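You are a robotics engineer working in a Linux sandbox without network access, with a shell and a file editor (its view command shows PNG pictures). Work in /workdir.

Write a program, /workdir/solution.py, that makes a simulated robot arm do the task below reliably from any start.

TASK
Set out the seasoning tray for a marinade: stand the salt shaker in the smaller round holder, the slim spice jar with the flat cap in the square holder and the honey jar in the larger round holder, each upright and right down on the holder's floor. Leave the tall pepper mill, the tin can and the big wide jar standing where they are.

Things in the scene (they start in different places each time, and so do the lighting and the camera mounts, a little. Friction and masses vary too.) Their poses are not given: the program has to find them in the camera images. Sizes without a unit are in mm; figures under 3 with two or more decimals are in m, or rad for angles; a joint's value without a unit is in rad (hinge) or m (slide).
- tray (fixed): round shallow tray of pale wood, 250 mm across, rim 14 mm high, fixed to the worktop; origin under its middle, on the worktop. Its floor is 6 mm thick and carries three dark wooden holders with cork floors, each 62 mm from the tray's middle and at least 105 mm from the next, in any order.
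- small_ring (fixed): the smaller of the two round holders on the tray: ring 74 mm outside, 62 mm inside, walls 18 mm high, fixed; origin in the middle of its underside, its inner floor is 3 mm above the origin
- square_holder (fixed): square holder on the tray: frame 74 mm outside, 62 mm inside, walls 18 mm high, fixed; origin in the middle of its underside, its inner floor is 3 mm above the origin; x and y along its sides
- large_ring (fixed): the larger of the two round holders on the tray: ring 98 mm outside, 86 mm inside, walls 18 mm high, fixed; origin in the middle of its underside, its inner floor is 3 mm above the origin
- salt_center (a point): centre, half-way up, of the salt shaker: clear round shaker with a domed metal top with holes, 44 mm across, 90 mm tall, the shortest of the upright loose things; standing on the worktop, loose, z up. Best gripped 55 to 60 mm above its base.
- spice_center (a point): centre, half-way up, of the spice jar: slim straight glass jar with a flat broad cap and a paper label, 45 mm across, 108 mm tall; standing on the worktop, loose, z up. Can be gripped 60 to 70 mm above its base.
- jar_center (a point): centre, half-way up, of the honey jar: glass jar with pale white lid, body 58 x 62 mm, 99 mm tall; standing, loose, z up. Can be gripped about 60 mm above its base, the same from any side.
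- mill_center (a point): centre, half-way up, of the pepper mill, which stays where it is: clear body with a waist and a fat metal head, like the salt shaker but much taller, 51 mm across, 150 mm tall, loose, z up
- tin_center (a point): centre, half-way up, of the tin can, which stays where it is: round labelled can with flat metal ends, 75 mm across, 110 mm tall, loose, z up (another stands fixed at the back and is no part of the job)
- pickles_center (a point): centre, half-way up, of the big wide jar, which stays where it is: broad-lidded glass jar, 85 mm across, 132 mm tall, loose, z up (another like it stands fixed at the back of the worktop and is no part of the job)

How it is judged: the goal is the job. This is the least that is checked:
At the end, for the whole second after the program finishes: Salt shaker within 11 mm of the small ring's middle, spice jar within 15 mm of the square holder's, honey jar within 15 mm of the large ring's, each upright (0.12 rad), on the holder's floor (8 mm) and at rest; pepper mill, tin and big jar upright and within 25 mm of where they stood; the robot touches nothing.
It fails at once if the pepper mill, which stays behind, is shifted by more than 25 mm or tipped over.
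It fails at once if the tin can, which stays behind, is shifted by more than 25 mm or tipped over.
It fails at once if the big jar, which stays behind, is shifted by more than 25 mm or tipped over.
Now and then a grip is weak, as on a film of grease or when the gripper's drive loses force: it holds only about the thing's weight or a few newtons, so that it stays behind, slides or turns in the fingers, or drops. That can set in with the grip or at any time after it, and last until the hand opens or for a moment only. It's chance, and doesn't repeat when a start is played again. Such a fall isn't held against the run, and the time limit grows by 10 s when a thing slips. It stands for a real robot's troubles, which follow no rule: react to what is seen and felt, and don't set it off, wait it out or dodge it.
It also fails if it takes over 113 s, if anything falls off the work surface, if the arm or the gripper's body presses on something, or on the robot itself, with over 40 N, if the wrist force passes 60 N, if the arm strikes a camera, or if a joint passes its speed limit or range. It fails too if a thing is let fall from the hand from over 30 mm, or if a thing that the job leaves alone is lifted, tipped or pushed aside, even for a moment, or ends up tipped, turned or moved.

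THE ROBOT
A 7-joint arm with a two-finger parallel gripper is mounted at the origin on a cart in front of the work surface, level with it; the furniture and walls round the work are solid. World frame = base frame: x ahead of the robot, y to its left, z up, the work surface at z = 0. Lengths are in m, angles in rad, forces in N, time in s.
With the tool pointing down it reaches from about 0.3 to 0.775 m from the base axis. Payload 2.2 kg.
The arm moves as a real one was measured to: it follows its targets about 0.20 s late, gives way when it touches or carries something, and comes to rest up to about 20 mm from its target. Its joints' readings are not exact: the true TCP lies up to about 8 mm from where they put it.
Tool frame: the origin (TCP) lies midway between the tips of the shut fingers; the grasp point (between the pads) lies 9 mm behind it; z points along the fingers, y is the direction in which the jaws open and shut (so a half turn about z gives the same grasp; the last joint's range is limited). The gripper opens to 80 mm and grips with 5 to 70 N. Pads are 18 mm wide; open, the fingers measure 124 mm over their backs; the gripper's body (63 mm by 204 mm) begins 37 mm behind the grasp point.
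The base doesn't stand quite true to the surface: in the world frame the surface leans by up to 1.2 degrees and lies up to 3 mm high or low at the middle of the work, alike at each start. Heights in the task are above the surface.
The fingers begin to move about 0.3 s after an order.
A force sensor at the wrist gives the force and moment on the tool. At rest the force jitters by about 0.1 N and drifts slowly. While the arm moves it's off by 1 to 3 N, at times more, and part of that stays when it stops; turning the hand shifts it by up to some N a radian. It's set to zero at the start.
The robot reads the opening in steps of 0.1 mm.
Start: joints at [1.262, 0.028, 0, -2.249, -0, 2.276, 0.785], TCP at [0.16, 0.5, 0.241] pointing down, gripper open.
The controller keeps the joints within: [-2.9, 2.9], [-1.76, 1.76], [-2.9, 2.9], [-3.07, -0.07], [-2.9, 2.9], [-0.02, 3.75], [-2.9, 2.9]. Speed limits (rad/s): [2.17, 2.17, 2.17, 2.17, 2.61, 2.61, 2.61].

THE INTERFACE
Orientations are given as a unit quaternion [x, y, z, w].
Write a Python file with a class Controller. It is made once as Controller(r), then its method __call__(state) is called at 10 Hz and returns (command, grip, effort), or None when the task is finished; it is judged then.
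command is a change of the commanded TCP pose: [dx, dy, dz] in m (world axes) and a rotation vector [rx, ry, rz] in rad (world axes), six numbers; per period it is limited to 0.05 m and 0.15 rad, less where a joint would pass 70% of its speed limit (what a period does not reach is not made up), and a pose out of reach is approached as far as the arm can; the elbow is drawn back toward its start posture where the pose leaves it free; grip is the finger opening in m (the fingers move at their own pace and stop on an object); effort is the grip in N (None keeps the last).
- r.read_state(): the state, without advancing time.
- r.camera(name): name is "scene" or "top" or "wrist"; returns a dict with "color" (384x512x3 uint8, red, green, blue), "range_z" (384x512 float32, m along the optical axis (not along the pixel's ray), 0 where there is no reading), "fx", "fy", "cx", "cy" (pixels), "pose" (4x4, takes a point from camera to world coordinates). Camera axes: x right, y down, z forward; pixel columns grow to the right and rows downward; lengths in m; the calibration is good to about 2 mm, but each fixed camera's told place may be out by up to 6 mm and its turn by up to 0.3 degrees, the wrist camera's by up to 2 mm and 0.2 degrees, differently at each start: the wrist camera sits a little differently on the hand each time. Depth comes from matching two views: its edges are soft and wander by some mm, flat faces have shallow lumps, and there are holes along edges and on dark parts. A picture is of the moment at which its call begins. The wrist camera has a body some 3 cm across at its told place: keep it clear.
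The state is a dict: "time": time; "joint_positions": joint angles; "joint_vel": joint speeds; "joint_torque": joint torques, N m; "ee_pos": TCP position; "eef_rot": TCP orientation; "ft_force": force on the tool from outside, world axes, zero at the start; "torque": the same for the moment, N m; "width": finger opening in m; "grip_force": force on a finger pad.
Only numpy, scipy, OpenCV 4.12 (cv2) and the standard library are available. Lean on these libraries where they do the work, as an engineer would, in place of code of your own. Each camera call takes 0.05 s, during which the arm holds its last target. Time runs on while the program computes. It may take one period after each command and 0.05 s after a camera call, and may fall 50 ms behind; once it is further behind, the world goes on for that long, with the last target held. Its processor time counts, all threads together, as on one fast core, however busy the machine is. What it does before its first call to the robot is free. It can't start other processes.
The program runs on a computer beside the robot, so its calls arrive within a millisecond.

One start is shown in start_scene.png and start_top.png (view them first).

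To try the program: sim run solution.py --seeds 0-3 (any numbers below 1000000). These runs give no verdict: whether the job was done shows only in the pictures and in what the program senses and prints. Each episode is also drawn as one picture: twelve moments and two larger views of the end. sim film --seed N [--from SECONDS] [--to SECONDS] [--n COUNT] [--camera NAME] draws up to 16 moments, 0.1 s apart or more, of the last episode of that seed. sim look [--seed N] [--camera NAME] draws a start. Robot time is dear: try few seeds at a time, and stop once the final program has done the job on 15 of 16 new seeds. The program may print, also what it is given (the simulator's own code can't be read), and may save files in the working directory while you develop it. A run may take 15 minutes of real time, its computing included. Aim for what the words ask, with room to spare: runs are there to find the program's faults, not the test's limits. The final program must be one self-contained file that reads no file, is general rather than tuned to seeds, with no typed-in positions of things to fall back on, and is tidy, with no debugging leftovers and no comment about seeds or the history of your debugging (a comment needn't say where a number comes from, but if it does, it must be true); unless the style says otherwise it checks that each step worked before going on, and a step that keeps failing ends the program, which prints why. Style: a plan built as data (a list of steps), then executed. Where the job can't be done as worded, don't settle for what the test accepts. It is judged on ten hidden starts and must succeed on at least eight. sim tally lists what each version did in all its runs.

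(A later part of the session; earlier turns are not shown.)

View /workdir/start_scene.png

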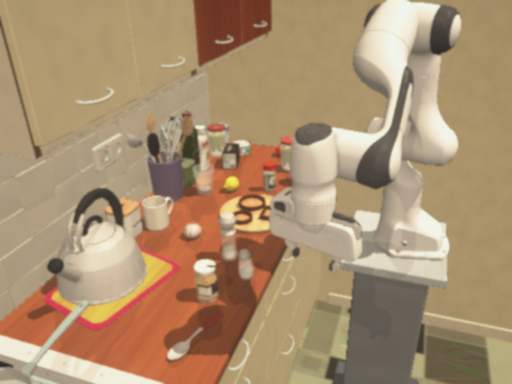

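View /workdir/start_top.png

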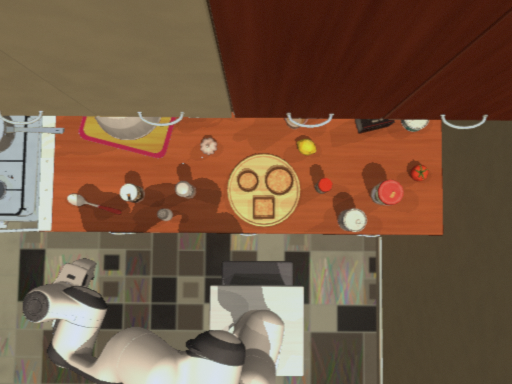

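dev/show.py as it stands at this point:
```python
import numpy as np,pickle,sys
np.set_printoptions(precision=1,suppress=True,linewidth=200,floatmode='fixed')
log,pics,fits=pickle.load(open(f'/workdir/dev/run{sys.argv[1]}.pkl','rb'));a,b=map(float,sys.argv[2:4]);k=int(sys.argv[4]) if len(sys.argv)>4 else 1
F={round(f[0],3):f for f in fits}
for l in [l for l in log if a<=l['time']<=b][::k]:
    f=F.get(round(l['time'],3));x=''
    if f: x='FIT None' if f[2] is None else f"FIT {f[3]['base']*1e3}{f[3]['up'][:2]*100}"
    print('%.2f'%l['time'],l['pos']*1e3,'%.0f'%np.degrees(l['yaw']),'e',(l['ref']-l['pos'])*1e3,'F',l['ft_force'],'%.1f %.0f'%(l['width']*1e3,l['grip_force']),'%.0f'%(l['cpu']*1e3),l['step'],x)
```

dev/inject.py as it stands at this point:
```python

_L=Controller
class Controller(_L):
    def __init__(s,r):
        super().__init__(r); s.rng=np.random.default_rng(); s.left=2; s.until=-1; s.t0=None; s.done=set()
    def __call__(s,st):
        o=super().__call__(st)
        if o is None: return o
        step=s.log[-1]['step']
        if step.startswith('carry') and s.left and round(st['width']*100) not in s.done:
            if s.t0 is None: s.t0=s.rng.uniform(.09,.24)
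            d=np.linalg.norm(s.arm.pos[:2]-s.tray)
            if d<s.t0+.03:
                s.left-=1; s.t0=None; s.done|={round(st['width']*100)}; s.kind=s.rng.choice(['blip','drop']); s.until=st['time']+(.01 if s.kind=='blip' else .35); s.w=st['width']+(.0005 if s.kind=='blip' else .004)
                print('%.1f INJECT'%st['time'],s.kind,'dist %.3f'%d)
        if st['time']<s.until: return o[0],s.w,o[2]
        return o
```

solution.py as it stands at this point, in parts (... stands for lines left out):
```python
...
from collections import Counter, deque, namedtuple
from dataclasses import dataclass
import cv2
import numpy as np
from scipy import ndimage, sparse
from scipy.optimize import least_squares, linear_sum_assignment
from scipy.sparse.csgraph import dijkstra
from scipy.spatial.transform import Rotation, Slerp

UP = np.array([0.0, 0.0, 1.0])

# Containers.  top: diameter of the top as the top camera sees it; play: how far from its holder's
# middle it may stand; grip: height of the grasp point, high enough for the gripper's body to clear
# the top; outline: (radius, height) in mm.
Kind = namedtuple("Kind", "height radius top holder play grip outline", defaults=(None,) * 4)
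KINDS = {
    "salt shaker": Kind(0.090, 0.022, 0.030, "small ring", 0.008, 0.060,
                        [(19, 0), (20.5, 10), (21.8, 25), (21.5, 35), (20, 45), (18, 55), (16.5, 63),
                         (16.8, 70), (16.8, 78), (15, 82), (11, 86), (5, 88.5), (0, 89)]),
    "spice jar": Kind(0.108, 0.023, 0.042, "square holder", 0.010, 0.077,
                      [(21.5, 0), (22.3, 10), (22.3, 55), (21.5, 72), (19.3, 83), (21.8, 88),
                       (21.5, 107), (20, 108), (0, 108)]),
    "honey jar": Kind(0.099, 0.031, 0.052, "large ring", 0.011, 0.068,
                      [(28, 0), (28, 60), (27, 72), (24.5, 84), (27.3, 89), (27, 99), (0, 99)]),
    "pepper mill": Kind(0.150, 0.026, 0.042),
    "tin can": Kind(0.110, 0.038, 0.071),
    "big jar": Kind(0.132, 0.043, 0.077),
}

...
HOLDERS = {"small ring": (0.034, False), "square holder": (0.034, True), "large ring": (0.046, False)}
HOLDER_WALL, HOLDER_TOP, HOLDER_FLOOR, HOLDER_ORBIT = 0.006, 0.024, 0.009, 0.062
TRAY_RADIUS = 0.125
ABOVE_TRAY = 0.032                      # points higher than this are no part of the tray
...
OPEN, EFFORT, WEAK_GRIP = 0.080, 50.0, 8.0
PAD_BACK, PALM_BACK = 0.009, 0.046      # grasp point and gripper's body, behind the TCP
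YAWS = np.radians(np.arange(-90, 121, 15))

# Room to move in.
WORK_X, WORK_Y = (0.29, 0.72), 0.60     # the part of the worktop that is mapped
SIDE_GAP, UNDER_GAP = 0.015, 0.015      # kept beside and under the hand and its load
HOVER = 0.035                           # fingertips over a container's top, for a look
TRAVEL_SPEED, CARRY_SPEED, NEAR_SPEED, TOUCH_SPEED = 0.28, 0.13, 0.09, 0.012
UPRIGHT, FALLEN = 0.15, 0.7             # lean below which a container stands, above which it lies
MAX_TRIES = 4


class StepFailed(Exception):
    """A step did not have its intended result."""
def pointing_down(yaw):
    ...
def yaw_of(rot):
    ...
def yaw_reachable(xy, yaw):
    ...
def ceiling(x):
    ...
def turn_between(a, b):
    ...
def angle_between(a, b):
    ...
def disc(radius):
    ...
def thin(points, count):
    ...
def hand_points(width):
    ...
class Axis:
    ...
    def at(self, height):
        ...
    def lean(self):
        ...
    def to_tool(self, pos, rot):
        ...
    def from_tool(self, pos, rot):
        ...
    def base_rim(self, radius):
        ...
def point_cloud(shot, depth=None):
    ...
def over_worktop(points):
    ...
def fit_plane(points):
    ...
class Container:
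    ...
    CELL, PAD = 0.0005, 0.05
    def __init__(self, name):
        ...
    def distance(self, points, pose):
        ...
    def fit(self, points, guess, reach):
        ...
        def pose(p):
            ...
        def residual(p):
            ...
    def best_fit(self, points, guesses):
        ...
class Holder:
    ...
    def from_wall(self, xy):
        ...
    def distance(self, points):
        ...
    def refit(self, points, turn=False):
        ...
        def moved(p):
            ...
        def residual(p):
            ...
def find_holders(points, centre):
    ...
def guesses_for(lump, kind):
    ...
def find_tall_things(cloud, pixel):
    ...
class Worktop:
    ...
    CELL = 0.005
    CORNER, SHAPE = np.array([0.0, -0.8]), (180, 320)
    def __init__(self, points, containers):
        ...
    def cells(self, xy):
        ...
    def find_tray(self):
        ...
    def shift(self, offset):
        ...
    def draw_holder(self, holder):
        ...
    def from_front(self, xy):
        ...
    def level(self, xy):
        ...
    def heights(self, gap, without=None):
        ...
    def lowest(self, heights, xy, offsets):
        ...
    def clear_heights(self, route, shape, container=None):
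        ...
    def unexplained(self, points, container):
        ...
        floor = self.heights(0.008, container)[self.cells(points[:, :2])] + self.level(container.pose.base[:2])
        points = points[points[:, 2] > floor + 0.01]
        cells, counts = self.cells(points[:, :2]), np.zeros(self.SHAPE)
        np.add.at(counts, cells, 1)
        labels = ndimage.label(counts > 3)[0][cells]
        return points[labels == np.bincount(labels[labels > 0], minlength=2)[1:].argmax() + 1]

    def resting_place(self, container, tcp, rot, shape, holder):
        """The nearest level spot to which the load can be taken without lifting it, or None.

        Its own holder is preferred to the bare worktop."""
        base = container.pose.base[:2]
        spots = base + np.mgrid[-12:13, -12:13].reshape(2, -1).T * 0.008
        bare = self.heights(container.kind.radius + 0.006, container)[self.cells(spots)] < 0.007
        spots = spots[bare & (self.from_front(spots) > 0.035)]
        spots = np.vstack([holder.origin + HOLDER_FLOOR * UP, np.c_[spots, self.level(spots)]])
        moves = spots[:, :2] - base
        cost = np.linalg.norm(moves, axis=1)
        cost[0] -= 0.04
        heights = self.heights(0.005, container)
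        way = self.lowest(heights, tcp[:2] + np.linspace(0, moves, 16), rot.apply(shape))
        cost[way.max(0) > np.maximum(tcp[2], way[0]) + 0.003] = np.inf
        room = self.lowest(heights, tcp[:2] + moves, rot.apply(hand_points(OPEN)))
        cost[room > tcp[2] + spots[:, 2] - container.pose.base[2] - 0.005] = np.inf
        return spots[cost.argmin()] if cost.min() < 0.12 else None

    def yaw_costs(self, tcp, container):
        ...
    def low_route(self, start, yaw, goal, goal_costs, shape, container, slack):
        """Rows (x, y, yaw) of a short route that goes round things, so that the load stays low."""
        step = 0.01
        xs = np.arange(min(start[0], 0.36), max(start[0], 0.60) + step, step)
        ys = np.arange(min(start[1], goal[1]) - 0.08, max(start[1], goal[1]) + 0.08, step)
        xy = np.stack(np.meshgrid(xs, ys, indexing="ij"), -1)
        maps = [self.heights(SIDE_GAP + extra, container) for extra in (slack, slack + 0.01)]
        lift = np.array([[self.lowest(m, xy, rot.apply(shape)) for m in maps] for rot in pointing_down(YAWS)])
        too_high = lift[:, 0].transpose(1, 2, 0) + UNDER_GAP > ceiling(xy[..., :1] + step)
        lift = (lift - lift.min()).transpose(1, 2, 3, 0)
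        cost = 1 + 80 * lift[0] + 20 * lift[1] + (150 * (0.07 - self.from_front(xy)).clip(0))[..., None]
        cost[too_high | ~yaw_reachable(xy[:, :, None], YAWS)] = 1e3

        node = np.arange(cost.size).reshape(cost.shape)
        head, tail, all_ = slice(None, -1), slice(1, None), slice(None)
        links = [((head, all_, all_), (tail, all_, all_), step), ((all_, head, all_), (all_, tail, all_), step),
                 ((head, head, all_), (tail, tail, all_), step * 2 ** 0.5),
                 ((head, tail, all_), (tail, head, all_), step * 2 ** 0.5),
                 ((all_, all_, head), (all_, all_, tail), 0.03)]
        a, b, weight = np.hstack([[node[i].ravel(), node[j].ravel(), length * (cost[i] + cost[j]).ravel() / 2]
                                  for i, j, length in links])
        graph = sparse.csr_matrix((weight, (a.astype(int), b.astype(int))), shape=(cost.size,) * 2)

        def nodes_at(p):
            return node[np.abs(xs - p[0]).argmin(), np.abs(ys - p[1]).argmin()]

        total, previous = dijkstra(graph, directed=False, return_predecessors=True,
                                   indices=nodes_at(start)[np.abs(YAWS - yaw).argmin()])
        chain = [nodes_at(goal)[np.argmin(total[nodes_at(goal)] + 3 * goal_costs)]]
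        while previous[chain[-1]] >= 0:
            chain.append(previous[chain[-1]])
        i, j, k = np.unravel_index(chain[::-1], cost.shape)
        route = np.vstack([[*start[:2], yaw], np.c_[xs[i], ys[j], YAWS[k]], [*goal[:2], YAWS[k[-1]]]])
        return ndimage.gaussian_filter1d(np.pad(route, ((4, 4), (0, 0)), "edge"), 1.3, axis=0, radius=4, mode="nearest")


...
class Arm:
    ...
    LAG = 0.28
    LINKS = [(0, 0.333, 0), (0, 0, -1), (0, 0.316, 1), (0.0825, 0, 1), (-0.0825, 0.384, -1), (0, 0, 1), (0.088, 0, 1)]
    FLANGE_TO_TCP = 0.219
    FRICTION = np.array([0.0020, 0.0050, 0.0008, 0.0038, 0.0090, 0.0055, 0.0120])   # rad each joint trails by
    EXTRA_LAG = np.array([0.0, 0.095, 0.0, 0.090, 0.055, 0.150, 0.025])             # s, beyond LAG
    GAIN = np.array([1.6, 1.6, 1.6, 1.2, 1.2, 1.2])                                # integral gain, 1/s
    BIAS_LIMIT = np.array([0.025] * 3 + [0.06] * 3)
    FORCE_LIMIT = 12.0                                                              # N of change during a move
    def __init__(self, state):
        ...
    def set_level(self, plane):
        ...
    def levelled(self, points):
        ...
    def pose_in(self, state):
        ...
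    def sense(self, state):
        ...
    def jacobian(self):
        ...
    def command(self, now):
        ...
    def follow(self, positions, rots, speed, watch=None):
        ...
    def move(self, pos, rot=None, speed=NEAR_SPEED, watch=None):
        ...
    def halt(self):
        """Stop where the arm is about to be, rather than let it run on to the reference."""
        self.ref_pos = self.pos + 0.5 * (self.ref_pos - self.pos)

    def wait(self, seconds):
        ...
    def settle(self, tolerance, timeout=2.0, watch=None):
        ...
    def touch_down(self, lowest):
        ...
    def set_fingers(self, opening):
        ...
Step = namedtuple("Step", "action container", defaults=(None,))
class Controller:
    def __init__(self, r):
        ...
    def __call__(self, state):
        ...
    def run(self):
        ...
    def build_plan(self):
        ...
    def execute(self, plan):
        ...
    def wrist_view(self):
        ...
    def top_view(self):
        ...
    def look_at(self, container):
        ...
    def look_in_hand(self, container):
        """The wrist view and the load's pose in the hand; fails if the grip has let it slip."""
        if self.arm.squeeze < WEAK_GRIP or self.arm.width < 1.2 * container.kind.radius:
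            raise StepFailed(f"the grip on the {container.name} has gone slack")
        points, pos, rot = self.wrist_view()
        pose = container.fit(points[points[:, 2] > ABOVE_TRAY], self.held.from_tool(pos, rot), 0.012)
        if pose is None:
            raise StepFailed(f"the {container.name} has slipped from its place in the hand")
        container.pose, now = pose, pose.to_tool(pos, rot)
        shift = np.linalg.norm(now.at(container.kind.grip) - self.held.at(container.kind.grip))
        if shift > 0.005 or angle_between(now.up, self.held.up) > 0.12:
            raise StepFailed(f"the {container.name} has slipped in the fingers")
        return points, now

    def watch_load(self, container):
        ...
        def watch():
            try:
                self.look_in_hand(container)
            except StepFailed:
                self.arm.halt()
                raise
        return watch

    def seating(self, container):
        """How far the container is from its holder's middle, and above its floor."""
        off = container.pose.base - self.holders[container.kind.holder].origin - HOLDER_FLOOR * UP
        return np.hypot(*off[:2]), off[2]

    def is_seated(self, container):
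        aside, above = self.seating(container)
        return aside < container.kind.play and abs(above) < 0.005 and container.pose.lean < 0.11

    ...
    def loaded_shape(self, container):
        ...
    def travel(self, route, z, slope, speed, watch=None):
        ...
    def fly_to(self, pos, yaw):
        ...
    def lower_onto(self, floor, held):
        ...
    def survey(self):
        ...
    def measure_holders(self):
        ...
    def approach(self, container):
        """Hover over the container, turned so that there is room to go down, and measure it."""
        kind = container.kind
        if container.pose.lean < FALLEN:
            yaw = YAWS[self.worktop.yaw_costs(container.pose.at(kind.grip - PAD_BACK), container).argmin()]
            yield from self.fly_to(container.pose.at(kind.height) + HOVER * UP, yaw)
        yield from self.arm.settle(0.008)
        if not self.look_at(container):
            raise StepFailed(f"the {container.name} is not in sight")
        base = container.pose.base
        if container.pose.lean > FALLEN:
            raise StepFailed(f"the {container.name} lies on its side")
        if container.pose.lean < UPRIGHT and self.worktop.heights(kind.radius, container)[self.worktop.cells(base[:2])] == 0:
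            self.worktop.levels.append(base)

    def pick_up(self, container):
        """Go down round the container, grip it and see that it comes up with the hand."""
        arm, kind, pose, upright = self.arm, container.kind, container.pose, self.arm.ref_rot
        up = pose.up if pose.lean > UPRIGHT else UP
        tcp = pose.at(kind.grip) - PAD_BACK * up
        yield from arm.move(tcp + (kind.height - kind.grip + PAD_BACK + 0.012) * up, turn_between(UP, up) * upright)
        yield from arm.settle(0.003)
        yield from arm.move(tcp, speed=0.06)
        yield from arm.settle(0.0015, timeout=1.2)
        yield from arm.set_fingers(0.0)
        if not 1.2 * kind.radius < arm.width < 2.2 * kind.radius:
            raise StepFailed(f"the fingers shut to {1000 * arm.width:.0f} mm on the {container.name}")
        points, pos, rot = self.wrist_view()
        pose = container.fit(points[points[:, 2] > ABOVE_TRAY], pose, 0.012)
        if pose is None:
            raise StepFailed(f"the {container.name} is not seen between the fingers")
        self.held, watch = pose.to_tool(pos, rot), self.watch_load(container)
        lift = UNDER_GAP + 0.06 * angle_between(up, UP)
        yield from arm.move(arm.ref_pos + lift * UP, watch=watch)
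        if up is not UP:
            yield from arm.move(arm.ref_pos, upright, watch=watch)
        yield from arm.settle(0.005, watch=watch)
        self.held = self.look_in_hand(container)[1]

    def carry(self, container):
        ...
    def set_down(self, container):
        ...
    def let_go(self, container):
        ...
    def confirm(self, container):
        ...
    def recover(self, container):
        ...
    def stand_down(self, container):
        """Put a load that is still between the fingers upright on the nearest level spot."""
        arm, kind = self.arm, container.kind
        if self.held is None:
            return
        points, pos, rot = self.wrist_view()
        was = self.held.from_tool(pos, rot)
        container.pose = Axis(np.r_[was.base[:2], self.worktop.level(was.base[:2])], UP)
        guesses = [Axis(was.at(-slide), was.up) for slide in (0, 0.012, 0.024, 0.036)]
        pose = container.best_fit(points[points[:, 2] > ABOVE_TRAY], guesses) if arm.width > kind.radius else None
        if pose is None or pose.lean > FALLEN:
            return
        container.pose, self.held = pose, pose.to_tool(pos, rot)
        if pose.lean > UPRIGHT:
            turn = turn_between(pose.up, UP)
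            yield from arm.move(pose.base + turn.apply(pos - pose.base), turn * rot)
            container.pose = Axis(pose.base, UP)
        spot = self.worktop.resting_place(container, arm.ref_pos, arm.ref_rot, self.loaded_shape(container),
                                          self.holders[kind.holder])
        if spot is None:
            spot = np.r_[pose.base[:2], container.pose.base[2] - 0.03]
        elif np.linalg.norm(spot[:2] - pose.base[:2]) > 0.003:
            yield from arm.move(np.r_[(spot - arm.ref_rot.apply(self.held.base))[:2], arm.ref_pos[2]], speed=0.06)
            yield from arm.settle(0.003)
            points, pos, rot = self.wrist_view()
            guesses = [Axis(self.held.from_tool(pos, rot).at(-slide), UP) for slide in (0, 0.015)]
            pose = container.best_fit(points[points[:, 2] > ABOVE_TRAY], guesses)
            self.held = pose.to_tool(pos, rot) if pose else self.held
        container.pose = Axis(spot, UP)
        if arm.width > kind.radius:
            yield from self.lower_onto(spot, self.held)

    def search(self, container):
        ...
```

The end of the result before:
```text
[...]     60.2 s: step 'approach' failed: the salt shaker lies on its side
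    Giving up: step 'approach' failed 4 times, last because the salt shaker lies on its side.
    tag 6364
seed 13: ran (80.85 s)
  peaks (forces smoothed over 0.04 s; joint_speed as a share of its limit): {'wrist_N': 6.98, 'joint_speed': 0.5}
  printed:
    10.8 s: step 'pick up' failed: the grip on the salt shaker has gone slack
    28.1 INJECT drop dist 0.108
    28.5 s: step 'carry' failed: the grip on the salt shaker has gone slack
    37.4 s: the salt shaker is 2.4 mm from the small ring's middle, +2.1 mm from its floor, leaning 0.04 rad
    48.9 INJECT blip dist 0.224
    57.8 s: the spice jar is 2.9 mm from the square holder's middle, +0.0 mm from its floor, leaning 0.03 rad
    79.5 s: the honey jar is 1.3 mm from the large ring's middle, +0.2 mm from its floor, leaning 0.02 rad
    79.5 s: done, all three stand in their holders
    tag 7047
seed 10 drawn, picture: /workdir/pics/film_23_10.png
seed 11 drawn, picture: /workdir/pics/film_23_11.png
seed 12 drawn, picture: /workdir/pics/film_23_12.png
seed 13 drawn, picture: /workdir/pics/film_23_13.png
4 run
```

```bash
cd /workdir; python3 dev/show.py 8259 31.4 34 | cut -c1-170; python3 dev/show.py 6364 46.3 52 | cut -c1-170; python3 dev/show.py 7047 9 16 | cut -c1-170|head -40; sim film --seed 12 --from 46.5 --to 50.5 --n 16 --camera wrist;  sim film --seed 11 --from 31.7 --to 33.3 --n 16 --camera wrist
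```

```text
31.40 [ 547.2 -197.5   96.8] 15 e [ 5.3 45.7 -4.2] F [-0.2 -0.1 -1.2] 34.1 49 16 carry/travel/follow FIT [ 2.9  2.1 52.0][-3.9 -4.3]
31.55 [ 551.4 -176.9   95.1] 15 e [ 9.3 42.7 -2.7] F [-1.4  2.4 -0.7] 34.1 49 16 carry/travel/follow FIT [ 2.9  2.2 51.8][-4.1 -4.4]
31.70 [ 554.0 -156.9   93.1] 15 e [16.6 39.4 -0.7] F [-0.7  1.2 -0.8] 34.1 49 17 carry/travel/follow FIT [ 2.9  2.2 51.9][-4.0 -4.3]
31.85 [ 558.4 -138.8   93.1] 15 e [19.3 39.4 -0.7] F [-1.2  0.9  0.2] 34.1 49 16 carry/travel/follow FIT [ 3.0  2.2 51.9][-4.0 -4.3]
32.00 [ 564.4 -121.6   93.2] 15 e [15.4 41.1 -3.0] F [ 0.4 -0.4 -1.1] 34.1 49 15 carry/travel/follow FIT [ 2.7  2.1 51.9][-3.7 -4.2]
32.15 [ 571.6 -104.1   93.1] 15 e [ 4.1 11.8 -1.4] F [-0.2  0.2  1.9] 37.4 0 2 recover/wait 
32.25 [574.3 -91.9  92.7] 15 e [ 1.5 -0.5 -1.1] F [-2.0 -0.2 -0.3] 38.0 0 0 recover/wait 
32.35 [575.5 -84.2  92.8] 15 e [ 0.3 -8.1 -1.2] F [-0.6  1.5 -0.2] 38.1 0 1 recover/wait 
32.45 [575.7 -85.3  93.1] 15 e [ 0.0 -7.0 -1.5] F [-1.2  0.2 -0.1] 38.1 0 1 recover/wait 
32.55 [575.8 -88.1  93.4] 15 e [ 0.1 -4.5 -1.7] F [-1.1  0.5 -0.7] 32.0 0 55 recover/stand_down/move/follow FIT [ 1.8 20.0 81.9][ -3.2 -22.8]
32.70 [576.0 -90.3  93.7] 15 e [-0.1 -1.1 -1.0] F [-4.2  3.9 15.2] 19.8 14 1 recover/let_go/set_fingers/wait 
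32.80 [577.8 -90.9  95.6] 15 e [-1.8 -0.6 -2.9] F [-0.6  0.5  0.7] 7.8 0 1 recover/let_go/set_fingers/wait 
32.90 [577.7 -91.3  95.5] 15 e [-1.7 -0.2 -2.8] F [-0.8  0.6  0.2] 1.1 0 0 recover/let_go/set_fingers/wait 
33.00 [577.7 -91.3  95.5] 15 e [-1.7 -0.1 -2.8] F [-0.8  0.8  0.1] 0.5 0 1 recover/let_go/set_fingers/wait 
33.10 [577.6 -91.5  95.5] 15 e [-1.7  0.1 -2.8] F [-1.1  0.7  0.2] 6.6 0 1 recover/let_go/set_fingers/wait 
33.20 [577.6 -91.9  95.5] 15 e [-1.6  0.5 -2.8] F [-0.9  1.0  0.4] 16.2 0 1 recover/let_go/set_fingers 
33.30 [577.5 -92.4  95.4] 15 e [-1.5  1.0 -2.7] F [-0.8  0.5 -0.2] 26.1 0 1 recover/let_go/set_fingers 
33.40 [577.4 -92.9  95.4] 15 e [-1.4  1.4 -2.7] F [-0.7  0.7 -0.0] 36.1 0 0 recover/let_go/set_fingers 
33.50 [577.3 -93.3  95.4] 15 e [-1.4  1.8 -2.7] F [-0.7  0.6  0.0] 46.1 0 1 recover/let_go/set_fingers 
33.60 [577.3 -93.5  95.4] 15 e [-1.3  2.1 -2.7] F [-0.7  0.2 -0.1] 56.0 0 1 recover/let_go/set_fingers 
33.70 [577.3 -93.5  95.3] 15 e [-1.3  2.1 -2.6] F [-0.6  0.4 -0.1] 66.1 0 1 recover/let_go/set_fingers 
33.80 [577.2 -93.4  95.3] 15 e [-1.3  2.0 -2.6] F [-0.5  0.3 -0.2] 76.0 0 1 recover/let_go/set_fingers 
33.90 [577.3 -93.3  95.3] 15 e [-1.3  1.9 -2.6] F [-0.5  0.3  0.1] 79.5 0 1 recover/let_go/set_fingers 
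34.00 [577.3 -93.2  95.2] 15 e [-1.3  1.8 -1.7] F [-0.5  0.5  0.0] 79.9 0 2 recover/let_go/move/follow 
46.40 [ 409.7 -167.0   76.1] -0 e [ 0.3 43.8  4.6] F [-0.4  0.7 -1.8] 33.4 49 17 carry/travel/follow FIT [-2.7 -2.7 52.4][4.8 3.5]
46.55 [ 409.6 -147.4   76.1] -0 e [ 0.4 43.0  8.4] F [-0.5  1.2 -1.0] 33.4 49 17 carry/travel/follow FIT [-2.7 -2.3 52.5][4.8 2.9]
46.70 [ 409.7 -128.5   79.1] -0 e [ 0.3 43.6  5.9] F [-0.2  0.9 -1.3] 33.4 49 18 carry/travel/follow FIT [-2.5 -2.3 52.3][4.5 3.2]
46.85 [ 410.2 -110.3   84.1] -0 e [-0.2 44.9  0.8] F [0.1 0.4 1.0] 33.4 49 17 carry/travel/follow FIT [-2.5 -2.2 52.5][4.6 2.9]
47.00 [410.7 -91.5  87.1] -0 e [-0.3 13.0 -1.1] F [-1.3  1.2  0.8] 36.7 0 2 recover/wait 
47.10 [411.3 -79.1  88.5] -0 e [-1.0  0.7 -2.5] F [-0.2  1.1  1.9] 37.3 1 1 recover/wait 
47.20 [412.7 -72.5  89.7] 0 e [-2.3 -6.0 -3.7] F [0.2 2.3 0.0] 37.4 0 1 recover/wait 
47.30 [412.5 -73.7  89.7] -0 e [-2.1 -4.8 -3.7] F [ 0.2  1.4 -0.4] 37.4 0 1 recover/wait 
47.40 [412.1 -75.4  89.7] -0 e [-1.6 -3.4 -3.6] F [-0.3  0.8  0.8] 31.3 0 59 recover/stand_down/move/follow FIT [-4.1 19.2 81.2][ -7.5 -21.3]
47.55 [412.0 -76.9  89.9] -0 e [-0.7 -3.4 -3.2] F [-0.1  1.1  9.3] 16.9 10 2 recover/stand_down/move/follow 
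47.65 [413.3 -77.3  92.1] -1 e [-1.0 -4.8 -4.8] F [0.5 1.4 7.2] 7.0 4 1 recover/stand_down/move/follow 
47.75 [412.2 -77.6  92.9] -1 e [ 1.4 -6.9 -4.6] F [0.8 1.5 6.2] 0.9 4 1 recover/stand_down/move/follow 
47.85 [410.4 -79.1  93.0] -2 e [ 4.7 -8.3 -3.8] F [-0.6  1.8  5.0] 0.5 3 1 recover/stand_down/move/follow 
47.95 [407.6 -81.9  93.2] -2 e [ 8.8 -7.8 -3.1] F [-0.9  1.5  2.1] 0.5 1 1 recover/stand_down/move/follow 
48.05 [404.8 -85.0  93.1] -2 e [12.5 -6.5 -2.4] F [-0.7  1.8  1.0] 0.5 1 1 recover/stand_down/move/follow 
48.15 [404.5 -88.1  92.9] -2 e [13.5 -4.7 -1.7] F [-0.1  1.0  1.8] 0.5 0 1 recover/stand_down/move/follow 
48.25 [406.4 -90.6  92.6] -1 e [11.9 -2.7 -1.2] F [-0.6  0.6  2.0] 0.5 0 2 recover/stand_down/move/follow 
48.35 [409.5 -92.5  92.2] -1 e [ 8.9 -0.9 -0.8] F [-0.3  0.8  0.5] 0.5 0 1 recover/stand_down/move/follow 
48.45 [412.9 -93.8  91.9] -0 e [ 5.3  0.3 -0.5] F [0.6 0.2 1.5] 0.5 1 8 recover/stand_down/move/follow 
48.55 [415.5 -94.6  91.9] 0 e [ 2.2  0.5 -0.4] F [0.4 0.7 1.6] 0.5 1 2 recover/stand_down/move/follow 
48.65 [416.8 -94.6  91.8] 0 e [ 0.0 -0.3 -0.4] F [-0.1  0.9  1.5] 0.5 0 1 recover/stand_down/move/follow 
48.75 [417.1 -94.5  91.9] 1 e [-1.4 -1.6 -0.4] F [-0.0  0.7  1.7] 0.5 0 1 recover/stand_down/move/follow 
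48.85 [417.1 -94.5  91.9] 1 e [-2.9 -3.1 -0.4] F [-0.1  1.0  1.6] 0.5 0 1 recover/stand_down/move/follow 
48.95 [417.0 -95.0  91.9] 1 e [-4.3 -4.1 -0.4] F [-0.5  1.1  1.1] 0.5 0 1 recover/stand_down/move/follow 
49.05 [416.8 -96.0  91.9] 1 e [-5.2 -4.1 -0.4] F [-0.1  1.2  0.4] 0.5 0 1 recover/stand_down/move/follow 
49.15 [416.5 -97.5  91.9] 0 e [-5.6 -3.4 -0.4] F [0.1 1.4 0.3] 0.5 0 0 recover/stand_down/move/follow 
49.25 [416.2 -98.8  91.8] 0 e [-5.7 -2.5 -0.4] F [0.2 0.6 0.7] 0.5 0 1 recover/stand_down/move/follow 
49.35 [ 415.9 -100.0   91.8] 0 e [-5.6 -1.4 -0.4] F [-0.0  1.1  0.4] 0.5 0 1 recover/stand_down/move/follow 
49.45 [ 415.8 -100.7   91.8] 0 e [-5.4 -0.7 -0.4] F [0.2 1.2 0.4] 0.5 0 1 recover/stand_down/settle 
49.55 [ 415.5 -101.0   91.7] 0 e [-5.2 -0.4 -0.3] F [0.1 1.3 0.1] 0.5 0 0 recover/stand_down/settle 
49.65 [ 415.1 -101.1   91.6] 0 e [-4.7 -0.3 -0.1] F [-0.5  1.1  1.0] 0.5 0 1 recover/stand_down/settle 
49.75 [ 414.6 -101.1   91.4] 0 e [-4.3 -0.3  0.0] F [-0.1  1.4  1.1] 0.5 0 1 recover/stand_down/settle 
49.85 [ 414.4 -101.2   91.3] 0 e [-4.0 -0.2  0.1] F [0.2 1.2 1.3] 0.5 1 1 recover/stand_down/settle 
49.95 [ 414.1 -101.3   91.3] 0 e [-3.8 -0.1  0.1] F [0.2 0.8 2.2] 0.5 1 1 recover/stand_down/settle 
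50.05 [ 413.9 -101.5   91.2] 0 e [-3.6  0.1  0.2] F [0.2 1.0 2.4] 0.5 1 1 recover/stand_down/settle 
50.15 [ 413.7 -101.7   91.2] 0 e [-3.4  0.3  0.2] F [0.2 1.2 2.8] 0.5 1 1 recover/stand_down/settle 
50.25 [ 413.6 -101.8   91.2] 0 e [-3.2  0.4  0.3] F [0.5 1.6 3.2] 0.5 2 1 recover/stand_down/settle 
50.35 [ 413.4 -101.9   91.1] 0 e [-3.1  0.5  0.3] F [0.6 1.6 4.1] 0.5 2 1 recover/stand_down/settle 
50.45 [ 413.3 -102.0   91.2] 0 e [-2.9  0.6  0.3] F [0.6 1.5 4.2] 0.5 2 34 recover/let_go/set_fingers/wait FIT [ 1.5 15.2 85.7][-13.6 -21.6]
50.60 [ 413.0 -102.1   91.2] 0 e [-2.6  0.7  0.2] F [0.4 1.2 4.3] 0.5 2 1 recover/let_go/set_fingers/wait 
50.70 [ 412.9 -102.2   91.2] 0 e [-2.6  0.8  0.2] F [0.4 1.0 4.1] 0.5 2 1 recover/let_go/set_fingers/wait 
50.80 [ 412.8 -102.3   91.2] 0 e [-2.5  0.9  0.2] F [0.4 1.1 4.1] 0.5 2 1 recover/let_go/set_fingers/wait 
50.90 [ 413.0 -102.4   91.8] 0 e [-2.7  1.0 -0.4] F [0.1 1.5 6.5] 6.6 3 1 recover/let_go/set_fingers/wait 
51.00 [ 413.2 -102.3   92.9] 0 e [-2.8  0.9 -1.5] F [0.2 1.4 6.5] 16.2 3 1 recover/let_go/set_fingers 
51.10 [ 413.5 -102.6   93.8] 0 e [-3.1  1.2 -2.4] F [-0.5  0.7  6.3] 26.1 3 1 recover/let_go/set_fingers 
51.20 [ 413.7 -103.1   94.6] 0 e [-3.4  1.7 -3.2] F [-0.2  0.5  6.9] 36.1 3 1 recover/let_go/set_fingers 
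51.30 [ 413.8 -103.8   95.0] 0 e [-3.5  2.4 -3.6] F [-0.1 -0.4  7.1] 46.1 3 1 recover/let_go/set_fingers 
51.40 [ 413.7 -104.5   95.1] 0 e [-3.3  3.1 -3.7] F [-0.0  0.2  6.8] 56.0 3 1 recover/let_go/set_fingers 
51.50 [ 413.6 -105.1   95.1] -0 e [-3.2  3.7 -3.7] F [-0.5 -0.2  4.8] 66.1 2 1 recover/let_go/set_fingers 
51.60 [ 413.0 -105.2   94.9] -0 e [-2.7  3.8 -3.4] F [-0.4 -0.1  3.8] 76.0 2 1 recover/let_go/set_fingers 
51.70 [ 412.5 -105.2   94.6] -0 e [-2.2  3.8 -3.1] F [-0.3 -0.6  4.1] 79.5 2 1 recover/let_go/set_fingers 
51.80 [ 412.4 -105.4   94.5] -0 e [-2.0  3.8 -2.3] F [-0.1 -0.5  3.9] 80.0 2 1 recover/let_go/move/follow 
51.90 [ 412.3 -105.4   94.5] -0 e [-1.7  3.3  0.1] F [ 0.0 -0.4  4.2] 80.0 2 1 recover/let_go/move/follow 
52.00 [ 411.2 -104.8   94.1] 0 e [-0.3  1.9  4.4] F [-0.4  0.3  1.6] 80.0 1 2 recover/let_go/move/follow 
9.05 [ 387.8 -319.4   58.3] 75 e [-0.9  0.9 -2.3] F [0.7 0.2 0.1] 80.0 0 1 pick_up/settle 
9.15 [ 387.7 -319.5   58.3] 75 e [-0.8  1.0 -2.3] F [ 0.4 -0.2  0.2] 80.0 0 1 pick_up/settle 
9.25 [ 387.6 -319.5   58.2] 76 e [-0.7  1.0 -2.2] F [0.3 0.1 0.0] 80.0 0 1 pick_up/settle 
9.35 [ 387.4 -319.5   57.9] 76 e [-0.6  1.0 -2.0] F [ 0.3 -0.2  0.1] 80.0 0 1 pick_up/settle 
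9.45 [ 387.2 -319.4   57.6] 76 e [-0.4  0.9 -1.6] F [0.1 0.2 0.1] 80.0 0 1 pick_up/settle 
9.55 [ 387.1 -319.4   57.3] 76 e [-0.3  0.9 -1.3] F [ 0.5 -0.0 -0.1] 80.0 0 1 pick_up/settle 
9.65 [ 387.1 -319.4   57.0] 76 e [-0.3  0.9 -1.0] F [0.5 0.1 0.0] 80.0 0 1 pick_up/set_fingers/wait 
9.75 [ 387.1 -319.3   56.7] 76 e [-0.3  0.8 -0.7] F [0.6 0.0 0.5] 80.0 0 1 pick_up/set_fingers/wait 
9.85 [ 387.1 -319.2   56.5] 76 e [-0.3  0.7 -0.5] F [ 0.5 -0.1  0.3] 80.0 0 1 pick_up/set_fingers/wait 
9.95 [ 387.2 -319.2   56.4] 76 e [-0.3  0.7 -0.4] F [0.7 0.2 0.3] 80.0 0 1 pick_up/set_fingers/wait 
10.05 [ 387.2 -319.2   56.4] 76 e [-0.4  0.7 -0.4] F [ 0.8 -0.1  0.2] 73.9 0 1 pick_up/set_fingers/wait 
10.15 [ 387.2 -319.2   56.4] 76 e [-0.4  0.7 -0.4] F [0.6 0.0 0.4] 64.3 0 1 pick_up/set_fingers 
10.25 [ 387.2 -319.2   56.3] 76 e [-0.3  0.7 -0.4] F [0.6 0.2 0.5] 54.4 0 1 pick_up/set_fingers 
10.35 [ 387.1 -319.2   56.3] 76 e [-0.3  0.7 -0.3] F [0.5 0.2 0.4] 44.4 0 0 pick_up/set_fingers 
10.45 [ 387.1 -319.3   56.3] 76 e [-0.3  0.8 -0.3] F [0.5 0.1 0.5] 34.5 27 2 pick_up/set_fingers 
10.55 [ 387.2 -319.3   56.3] 76 e [-0.3  0.8 -0.3] F [0.4 0.0 0.4] 33.9 49 1 pick_up/set_fingers 
10.65 [ 387.2 -319.4   56.4] 76 e [-0.4  0.9 -0.1] F [-1.1  0.5  6.7] 33.9 28 19 pick_up/move/follow FIT [-0.2 -0.5 51.4][3.8 2.0]
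10.80 [ 387.5 -319.7   56.8] 76 e [-0.3  0.6 -0.2] F [0.2 0.2 1.1] 34.8 4 1 recover/wait 
10.90 [ 387.5 -319.7   56.8] 76 e [-0.4  0.6 -0.2] F [0.3 0.0 1.3] 34.8 4 1 recover/wait 
11.00 [ 387.5 -319.7   56.8] 75 e [-0.4  0.6 -0.2] F [0.6 0.3 1.4] 34.8 4 1 recover/wait 
11.10 [ 387.5 -319.7   56.8] 75 e [-0.4  0.6 -0.2] F [0.4 0.2 1.6] 34.8 4 2 recover/wait 
11.20 [ 387.6 -319.7   56.8] 75 e [-0.4  0.5 -0.2] F [0.7 0.1 1.3] 34.8 4 64 recover/stand_down/lower_onto/touch_down FIT [ 1.4 -1.2 56.2][2.0 3.2]
11.35 [ 387.6 -319.6   56.7] 75 e [-0.4  0.5 -2.0] F [0.4 0.4 1.7] 34.8 4 1 recover/stand_down/lower_onto/touch_down 
11.45 [ 387.5 -319.6   56.7] 75 e [-0.4  0.5 -3.2] F [0.4 0.3 1.5] 34.8 4 1 recover/stand_down/lower_onto/touch_down 
11.55 [ 387.5 -319.6   56.7] 75 e [-0.4  0.5 -4.4] F [0.0 0.2 1.6] 34.8 4 0 recover/stand_down/lower_onto/touch_down 
11.65 [ 387.5 -319.6   56.7] 75 e [-0.4  0.5 -5.5] F [0.1 0.1 1.5] 34.8 4 1 recover/stand_down/lower_onto/touch_down 
11.75 [ 387.4 -319.5   56.4] 75 e [-0.3  0.4 -6.5] F [0.3 0.2 1.6] 34.9 4 2 recover/stand_down/lower_onto/touch_down 
11.85 [ 387.2 -319.4   55.8] 75 e [-0.1  0.3 -7.0] F [0.5 0.2 1.6] 35.2 4 1 recover/stand_down/lower_onto/touch_down 
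11.95 [ 387.1 -319.2   54.8] 75 e [ 0.1  0.1 -7.2] F [ 1.0 -0.3  1.8] 35.4 4 2 recover/stand_down/lower_onto/touch_down 
12.05 [ 386.9 -319.0   53.5] 75 e [ 0.2 -0.1 -7.2] F [ 0.5 -0.6  1.5] 35.8 4 1 recover/stand_down/lower_onto/touch_down 
12.15 [ 386.8 -318.9   52.2] 75 e [ 0.4 -0.2 -7.1] F [0.0 0.1 1.4] 36.1 4 1 recover/stand_down/lower_onto/touch_down 
12.25 [ 386.6 -318.8   51.0] 75 e [ 0.5 -0.4 -2.0] F [0.3 0.3 1.7] 36.6 4 1 recover/let_go/set_fingers/wait 
12.35 [ 386.5 -318.6   49.8] 75 e [ 0.7 -0.5 -0.8] F [0.3 0.6 1.4] 36.9 4 1 recover/let_go/set_fingers/wait 
12.45 [ 386.4 -318.6   49.4] 75 e [ 0.8 -0.5 -0.4] F [-0.0  0.6  1.4] 37.1 4 0 recover/let_go/set_fingers/wait 
12.55 [ 386.4 -318.6   49.4] 75 e [ 0.8 -0.6 -0.4] F [0.1 0.4 1.4] 36.9 4 0 recover/let_go/set_fingers/wait 
12.65 [ 386.4 -318.5   49.4] 75 e [ 0.8 -0.6 -0.4] F [0.6 0.2 0.3] 43.2 0 1 recover/let_go/set_fingers/wait 
12.75 [ 386.4 -318.5   49.4] 75 e [ 0.7 -0.6 -0.4] F [ 0.1  0.6 -0.1] 52.7 0 1 recover/let_go/set_fingers 
12.85 [ 386.4 -318.5   49.4] 75 e [ 0.7 -0.6 -0.4] F [0.3 0.3 0.1] 62.7 0 1 recover/let_go/set_fingers 
12.95 [ 386.4 -318.5   49.3] 75 e [ 0.7 -0.7 -0.4] F [0.3 0.3 0.2] 72.7 0 1 recover/let_go/set_fingers 
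13.05 [ 386.4 -318.5   49.4] 75 e [ 0.7 -0.6 -0.4] F [0.3 0.2 0.3] 78.9 0 1 recover/let_go/set_fingers 
picture: /workdir/pics/part_0_12.png
picture: /workdir/pics/part_1_11.png
```

View /workdir/pics/part_0_12.png

View /workdir/pics/film_23_12.png

View /workdir/pics/film_23_11.png

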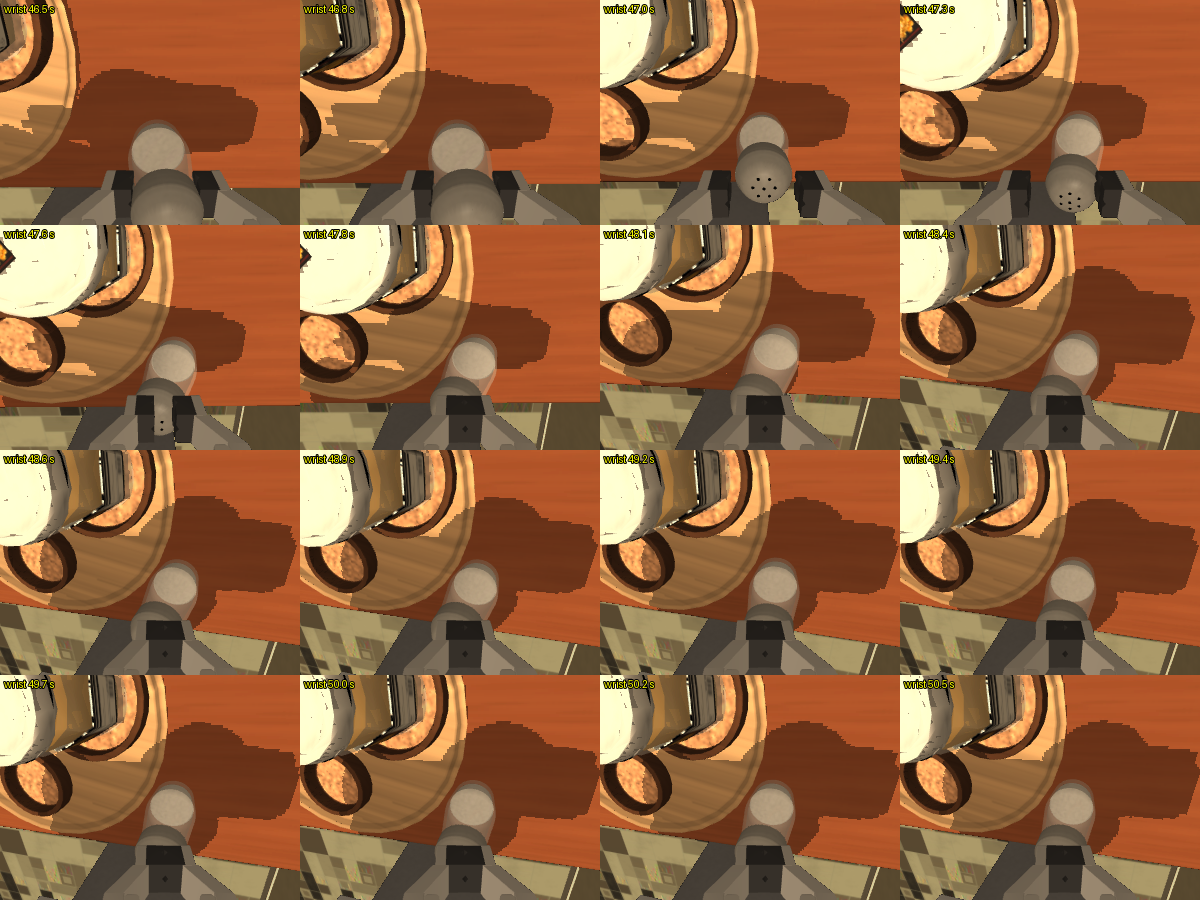

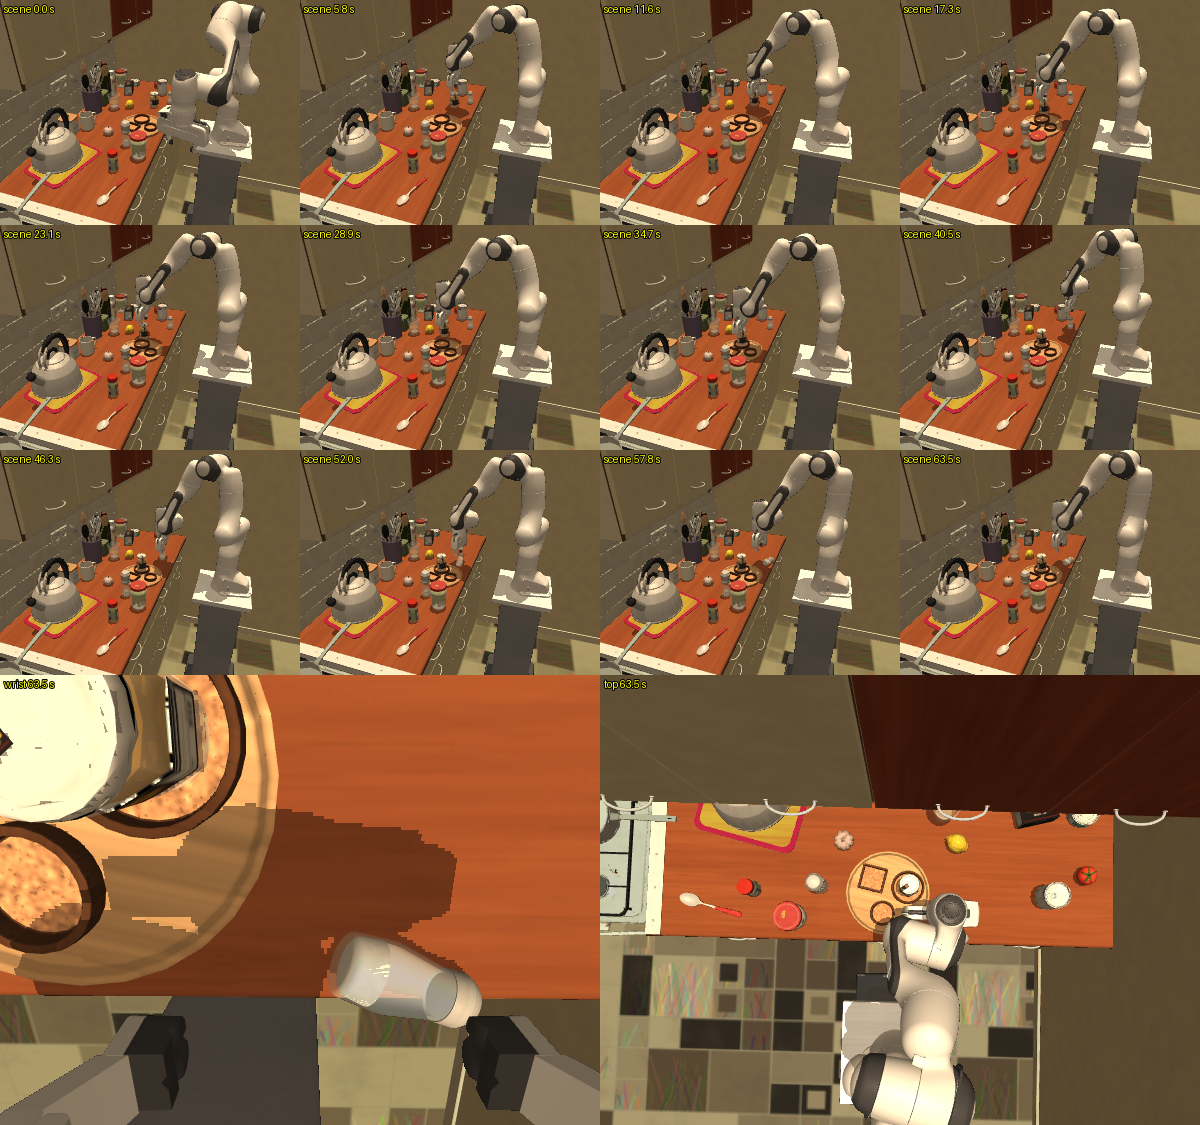

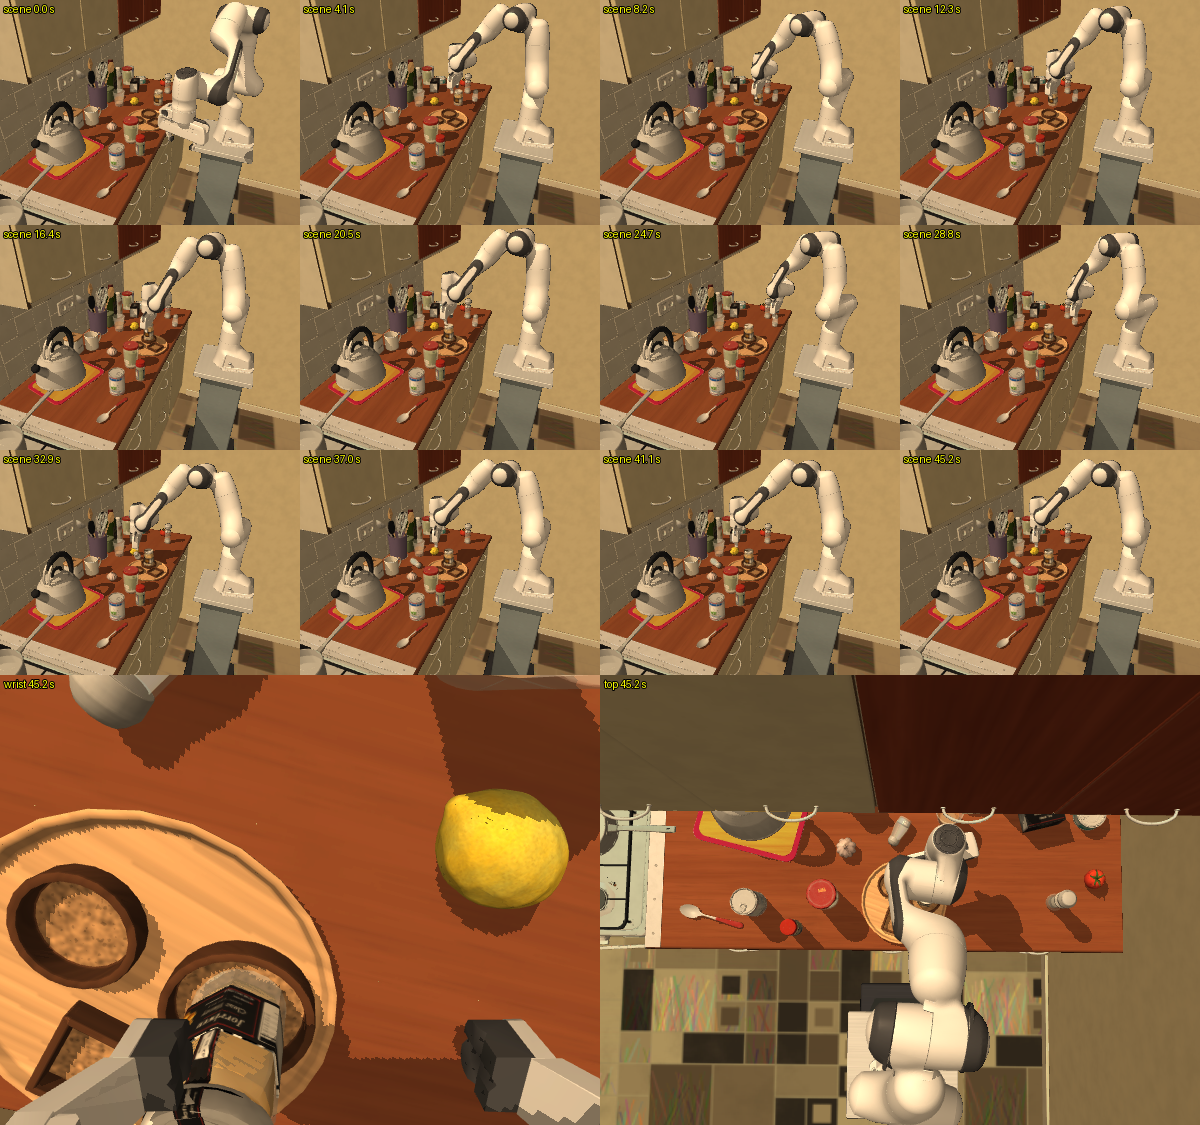

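```bash
cd /workdir; python3 - <<'E'
s=open('/workdir/solution.py').read()
def rep(a,b):
    global s
    assert s.count(a)==1,(s.count(a),a)
    s=s.replace(a,b)
def between(a,b,new):
    global s
    i=s.index(a); j=s.index(b,i) if b else len(s)
    s=s[:i]+new+s[j:]
rep('''# the top; outline: (radius, height) in mm.
Kind = namedtuple("Kind", "height radius top holder play grip outline", defaults=(None,) * 4)''','''# the top; shut: opening ordered to grip it, just under its width, so that the fingers do not close
# on its top if it slides down; outline: (radius, height) in mm.
Kind = namedtuple("Kind", "height radius top holder play grip shut outline", defaults=(None,) * 5)''')
rep("0.008, 0.060,","0.008, 0.060, 0.029,");rep("0.010, 0.077,","0.010, 0.077, 0.036,");rep("0.011, 0.068,","0.011, 0.068, 0.046,")
rep("arm.set_fingers(0.0)","arm.set_fingers(kind.shut)")
rep("if not 1.2 * kind.radius < arm.width < 2.2 * kind.radius:","if not kind.shut + 0.001 < arm.width < 2.2 * kind.radius:")
rep("self.arm.squeeze < WEAK_GRIP or self.arm.width < 1.2 * container.kind.radius:","self.arm.squeeze < WEAK_GRIP or not self.fingers_on(container):")
rep("    def seating(",'''    def fingers_on(self, container):
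        return self.arm.width > container.kind.shut + 0.001

    def seating(''')
rep('''        """Stop where the arm is about to be, rather than let it run on to the reference."""
        self.ref_pos = self.pos + 0.5 * (self.ref_pos - self.pos)''','''        """Stay where the arm is, rather than let it run on to the reference."""
        self.ref_pos = self.pos''')
rep("0.28, 0.13, 0.09","0.28, 0.115, 0.09")
rep("lean < 0.11","lean < 0.12")
rep("(150 * (0.07 - self.from_front(xy)).clip(0))","(1200 * (0.12 - self.from_front(xy)).clip(0) ** 2)")
rep("if arm.width > kind.radius else None","if self.fingers_on(container) else None")
rep('''        if pose is None or pose.lean > FALLEN:
            return
        container.pose, self.held = pose, pose.to_tool(pos, rot)
        if pose.lean > UPRIGHT:
''','''        if pose is None:
            return
        container.pose, self.held = pose, pose.to_tool(pos, rot)
        if pose.lean > FALLEN or self.held.at(kind.height)[2] > -PAD_BACK:
            return      # hardly in the fingers any more: moving the hand would only push it over
        if pose.lean > UPRIGHT:
''')
rep('''        container.pose = Axis(spot, UP)
        if arm.width > kind.radius:
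''','''        container.pose = Axis(spot, UP)
        if self.fingers_on(container):
''')
rep("spot = np.r_[pose.base[:2], container.pose.base[2] - 0.03]","spot = np.r_[pose.base[:2], self.worktop.support(container)]")
rep('''    def resting_place(''','''    def support(self, container):
        """Height of what is under the container."""
        xy = container.pose.base[:2]
        return self.heights(container.kind.radius, container)[self.cells(xy)] + self.level(xy)

    def resting_place(''')
rep("self.worktop.heights(kind.radius, container)[self.worktop.cells(base[:2])] == 0:","self.worktop.support(container) == self.worktop.level(base[:2]):")
open('/workdir/solution.py','w').write(s)
s=open('/workdir/dev/inject.py').read()
s=s.replace("s.rng.choice(['blip','drop'])","s.rng.choice(['slide','drop'])").replace("(.01 if s.kind=='blip' else .35)","(.01 if s.kind=='slide' else .2)").replace("(.0005 if s.kind=='blip' else .004)","(.0015 if s.kind=='slide' else .002)").replace("uniform(.09,.24)","uniform(.07,.24)")
open('/workdir/dev/inject.py','w').write(s)
E
cat solution.py dev/logtail.py dev/inject.py > dev/injected.py; sim run dev/injected.py --seeds 11-14
```

```text
seed 11: ran (31.5 s)
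  peaks (forces smoothed over 0.04 s; joint_speed as a share of its limit): {'wrist_N': 11.42, 'joint_speed': 0.26}
  printed:
    12.9 INJECT slide dist 0.159
    13.4 s: step 'carry' failed: the grip on the honey jar has gone slack
    22.3 s: step 'approach' failed: the honey jar lies on its side
    24.3 s: step 'approach' failed: the honey jar lies on its side
    26.3 s: step 'approach' failed: the honey jar lies on its side
    28.3 s: step 'approach' failed: the honey jar lies on its side
    Giving up: step 'approach' failed 4 times, last because the honey jar lies on its side.
    tag 8259
seed 12: ran (111.65 s)
  peaks (forces smoothed over 0.04 s; joint_speed as a share of its limit): {'wrist_N': 11.66, 'joint_speed': 0.38}
  printed:
    11.2 s: step 'pick up' failed: the honey jar has slipped in the fingers
    23.6 INJECT drop dist 0.240
    24.0 s: step 'carry' failed: the grip on the honey jar has gone slack
    47.9 s: the honey jar is 3.5 mm from the large ring's middle, -0.2 mm from its floor, leaning 0.02 rad
    56.6 INJECT drop dist 0.255
    57.1 s: step 'carry' failed: the grip on the salt shaker has gone slack
    67.6 s: step 'pick up' failed: the grip on the salt shaker has gone slack
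    89.8 s: the salt shaker is 2.4 mm from the small ring's middle, +0.8 mm from its floor, leaning 0.04 rad
    110.3 s: the spice jar is 2.1 mm from the square holder's middle, -0.3 mm from its floor, leaning 0.02 rad
    110.3 s: done, all three stand in their holders
    tag 6364
seed 13: ran (106.5 s, 0.05 s of it while the program computed)
  peaks (forces smoothed over 0.04 s; joint_speed as a share of its limit): {'wrist_N': 6.73, 'joint_speed': 0.5}
  printed:
    19.4 INJECT drop dist 0.141
    19.9 s: step 'carry' failed: the grip on the salt shaker has gone slack
    46.6 s: the salt shaker is 3.9 mm from the small ring's middle, +1.1 mm from its floor, leaning 0.03 rad
    59.4 INJECT drop dist 0.122
    59.9 s: step 'carry' failed: the grip on the spice jar has gone slack
    80.7 s: the spice jar is 1.7 mm from the square holder's middle, -0.0 mm from its floor, leaning 0.02 rad
    105.1 s: the honey jar is 3.0 mm from the large ring's middle, +0.3 mm from its floor, leaning 0.01 rad
    105.1 s: done, all three stand in their holders
    tag 7047
seed 14: ran (69.8 s)
  peaks (forces smoothed over 0.04 s; joint_speed as a share of its limit): {'wrist_N': 8.16, 'joint_speed': 0.32}
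  printed:
    17.6 INJECT drop dist 0.219
    18.1 s: step 'carry' failed: the grip on the salt shaker has gone slack
    39.0 s: the salt shaker is 1.5 mm from the small ring's middle, +0.9 mm from its floor, leaning 0.04 rad
    51.8 INJECT drop dist 0.145
    52.2 s: step 'carry' failed: the honey jar has slipped in the fingers
    60.6 s: step 'approach' failed: the honey jar lies on its side
    62.6 s: step 'approach' failed: the honey jar lies on its side
    64.6 s: step 'approach' failed: the honey jar lies on its side
    66.6 s: step 'approach' failed: the honey jar lies on its side
    Giving up: step 'approach' failed 4 times, last because the honey jar lies on its side.
    tag 6541
seed 11 drawn, picture: /workdir/pics/film_27_11.png
seed 12 drawn, picture: /workdir/pics/film_27_12.png
seed 13 drawn, picture: /workdir/pics/film_27_13.png
seed 14 drawn, picture: /workdir/pics/film_27_14.png
4 run
```

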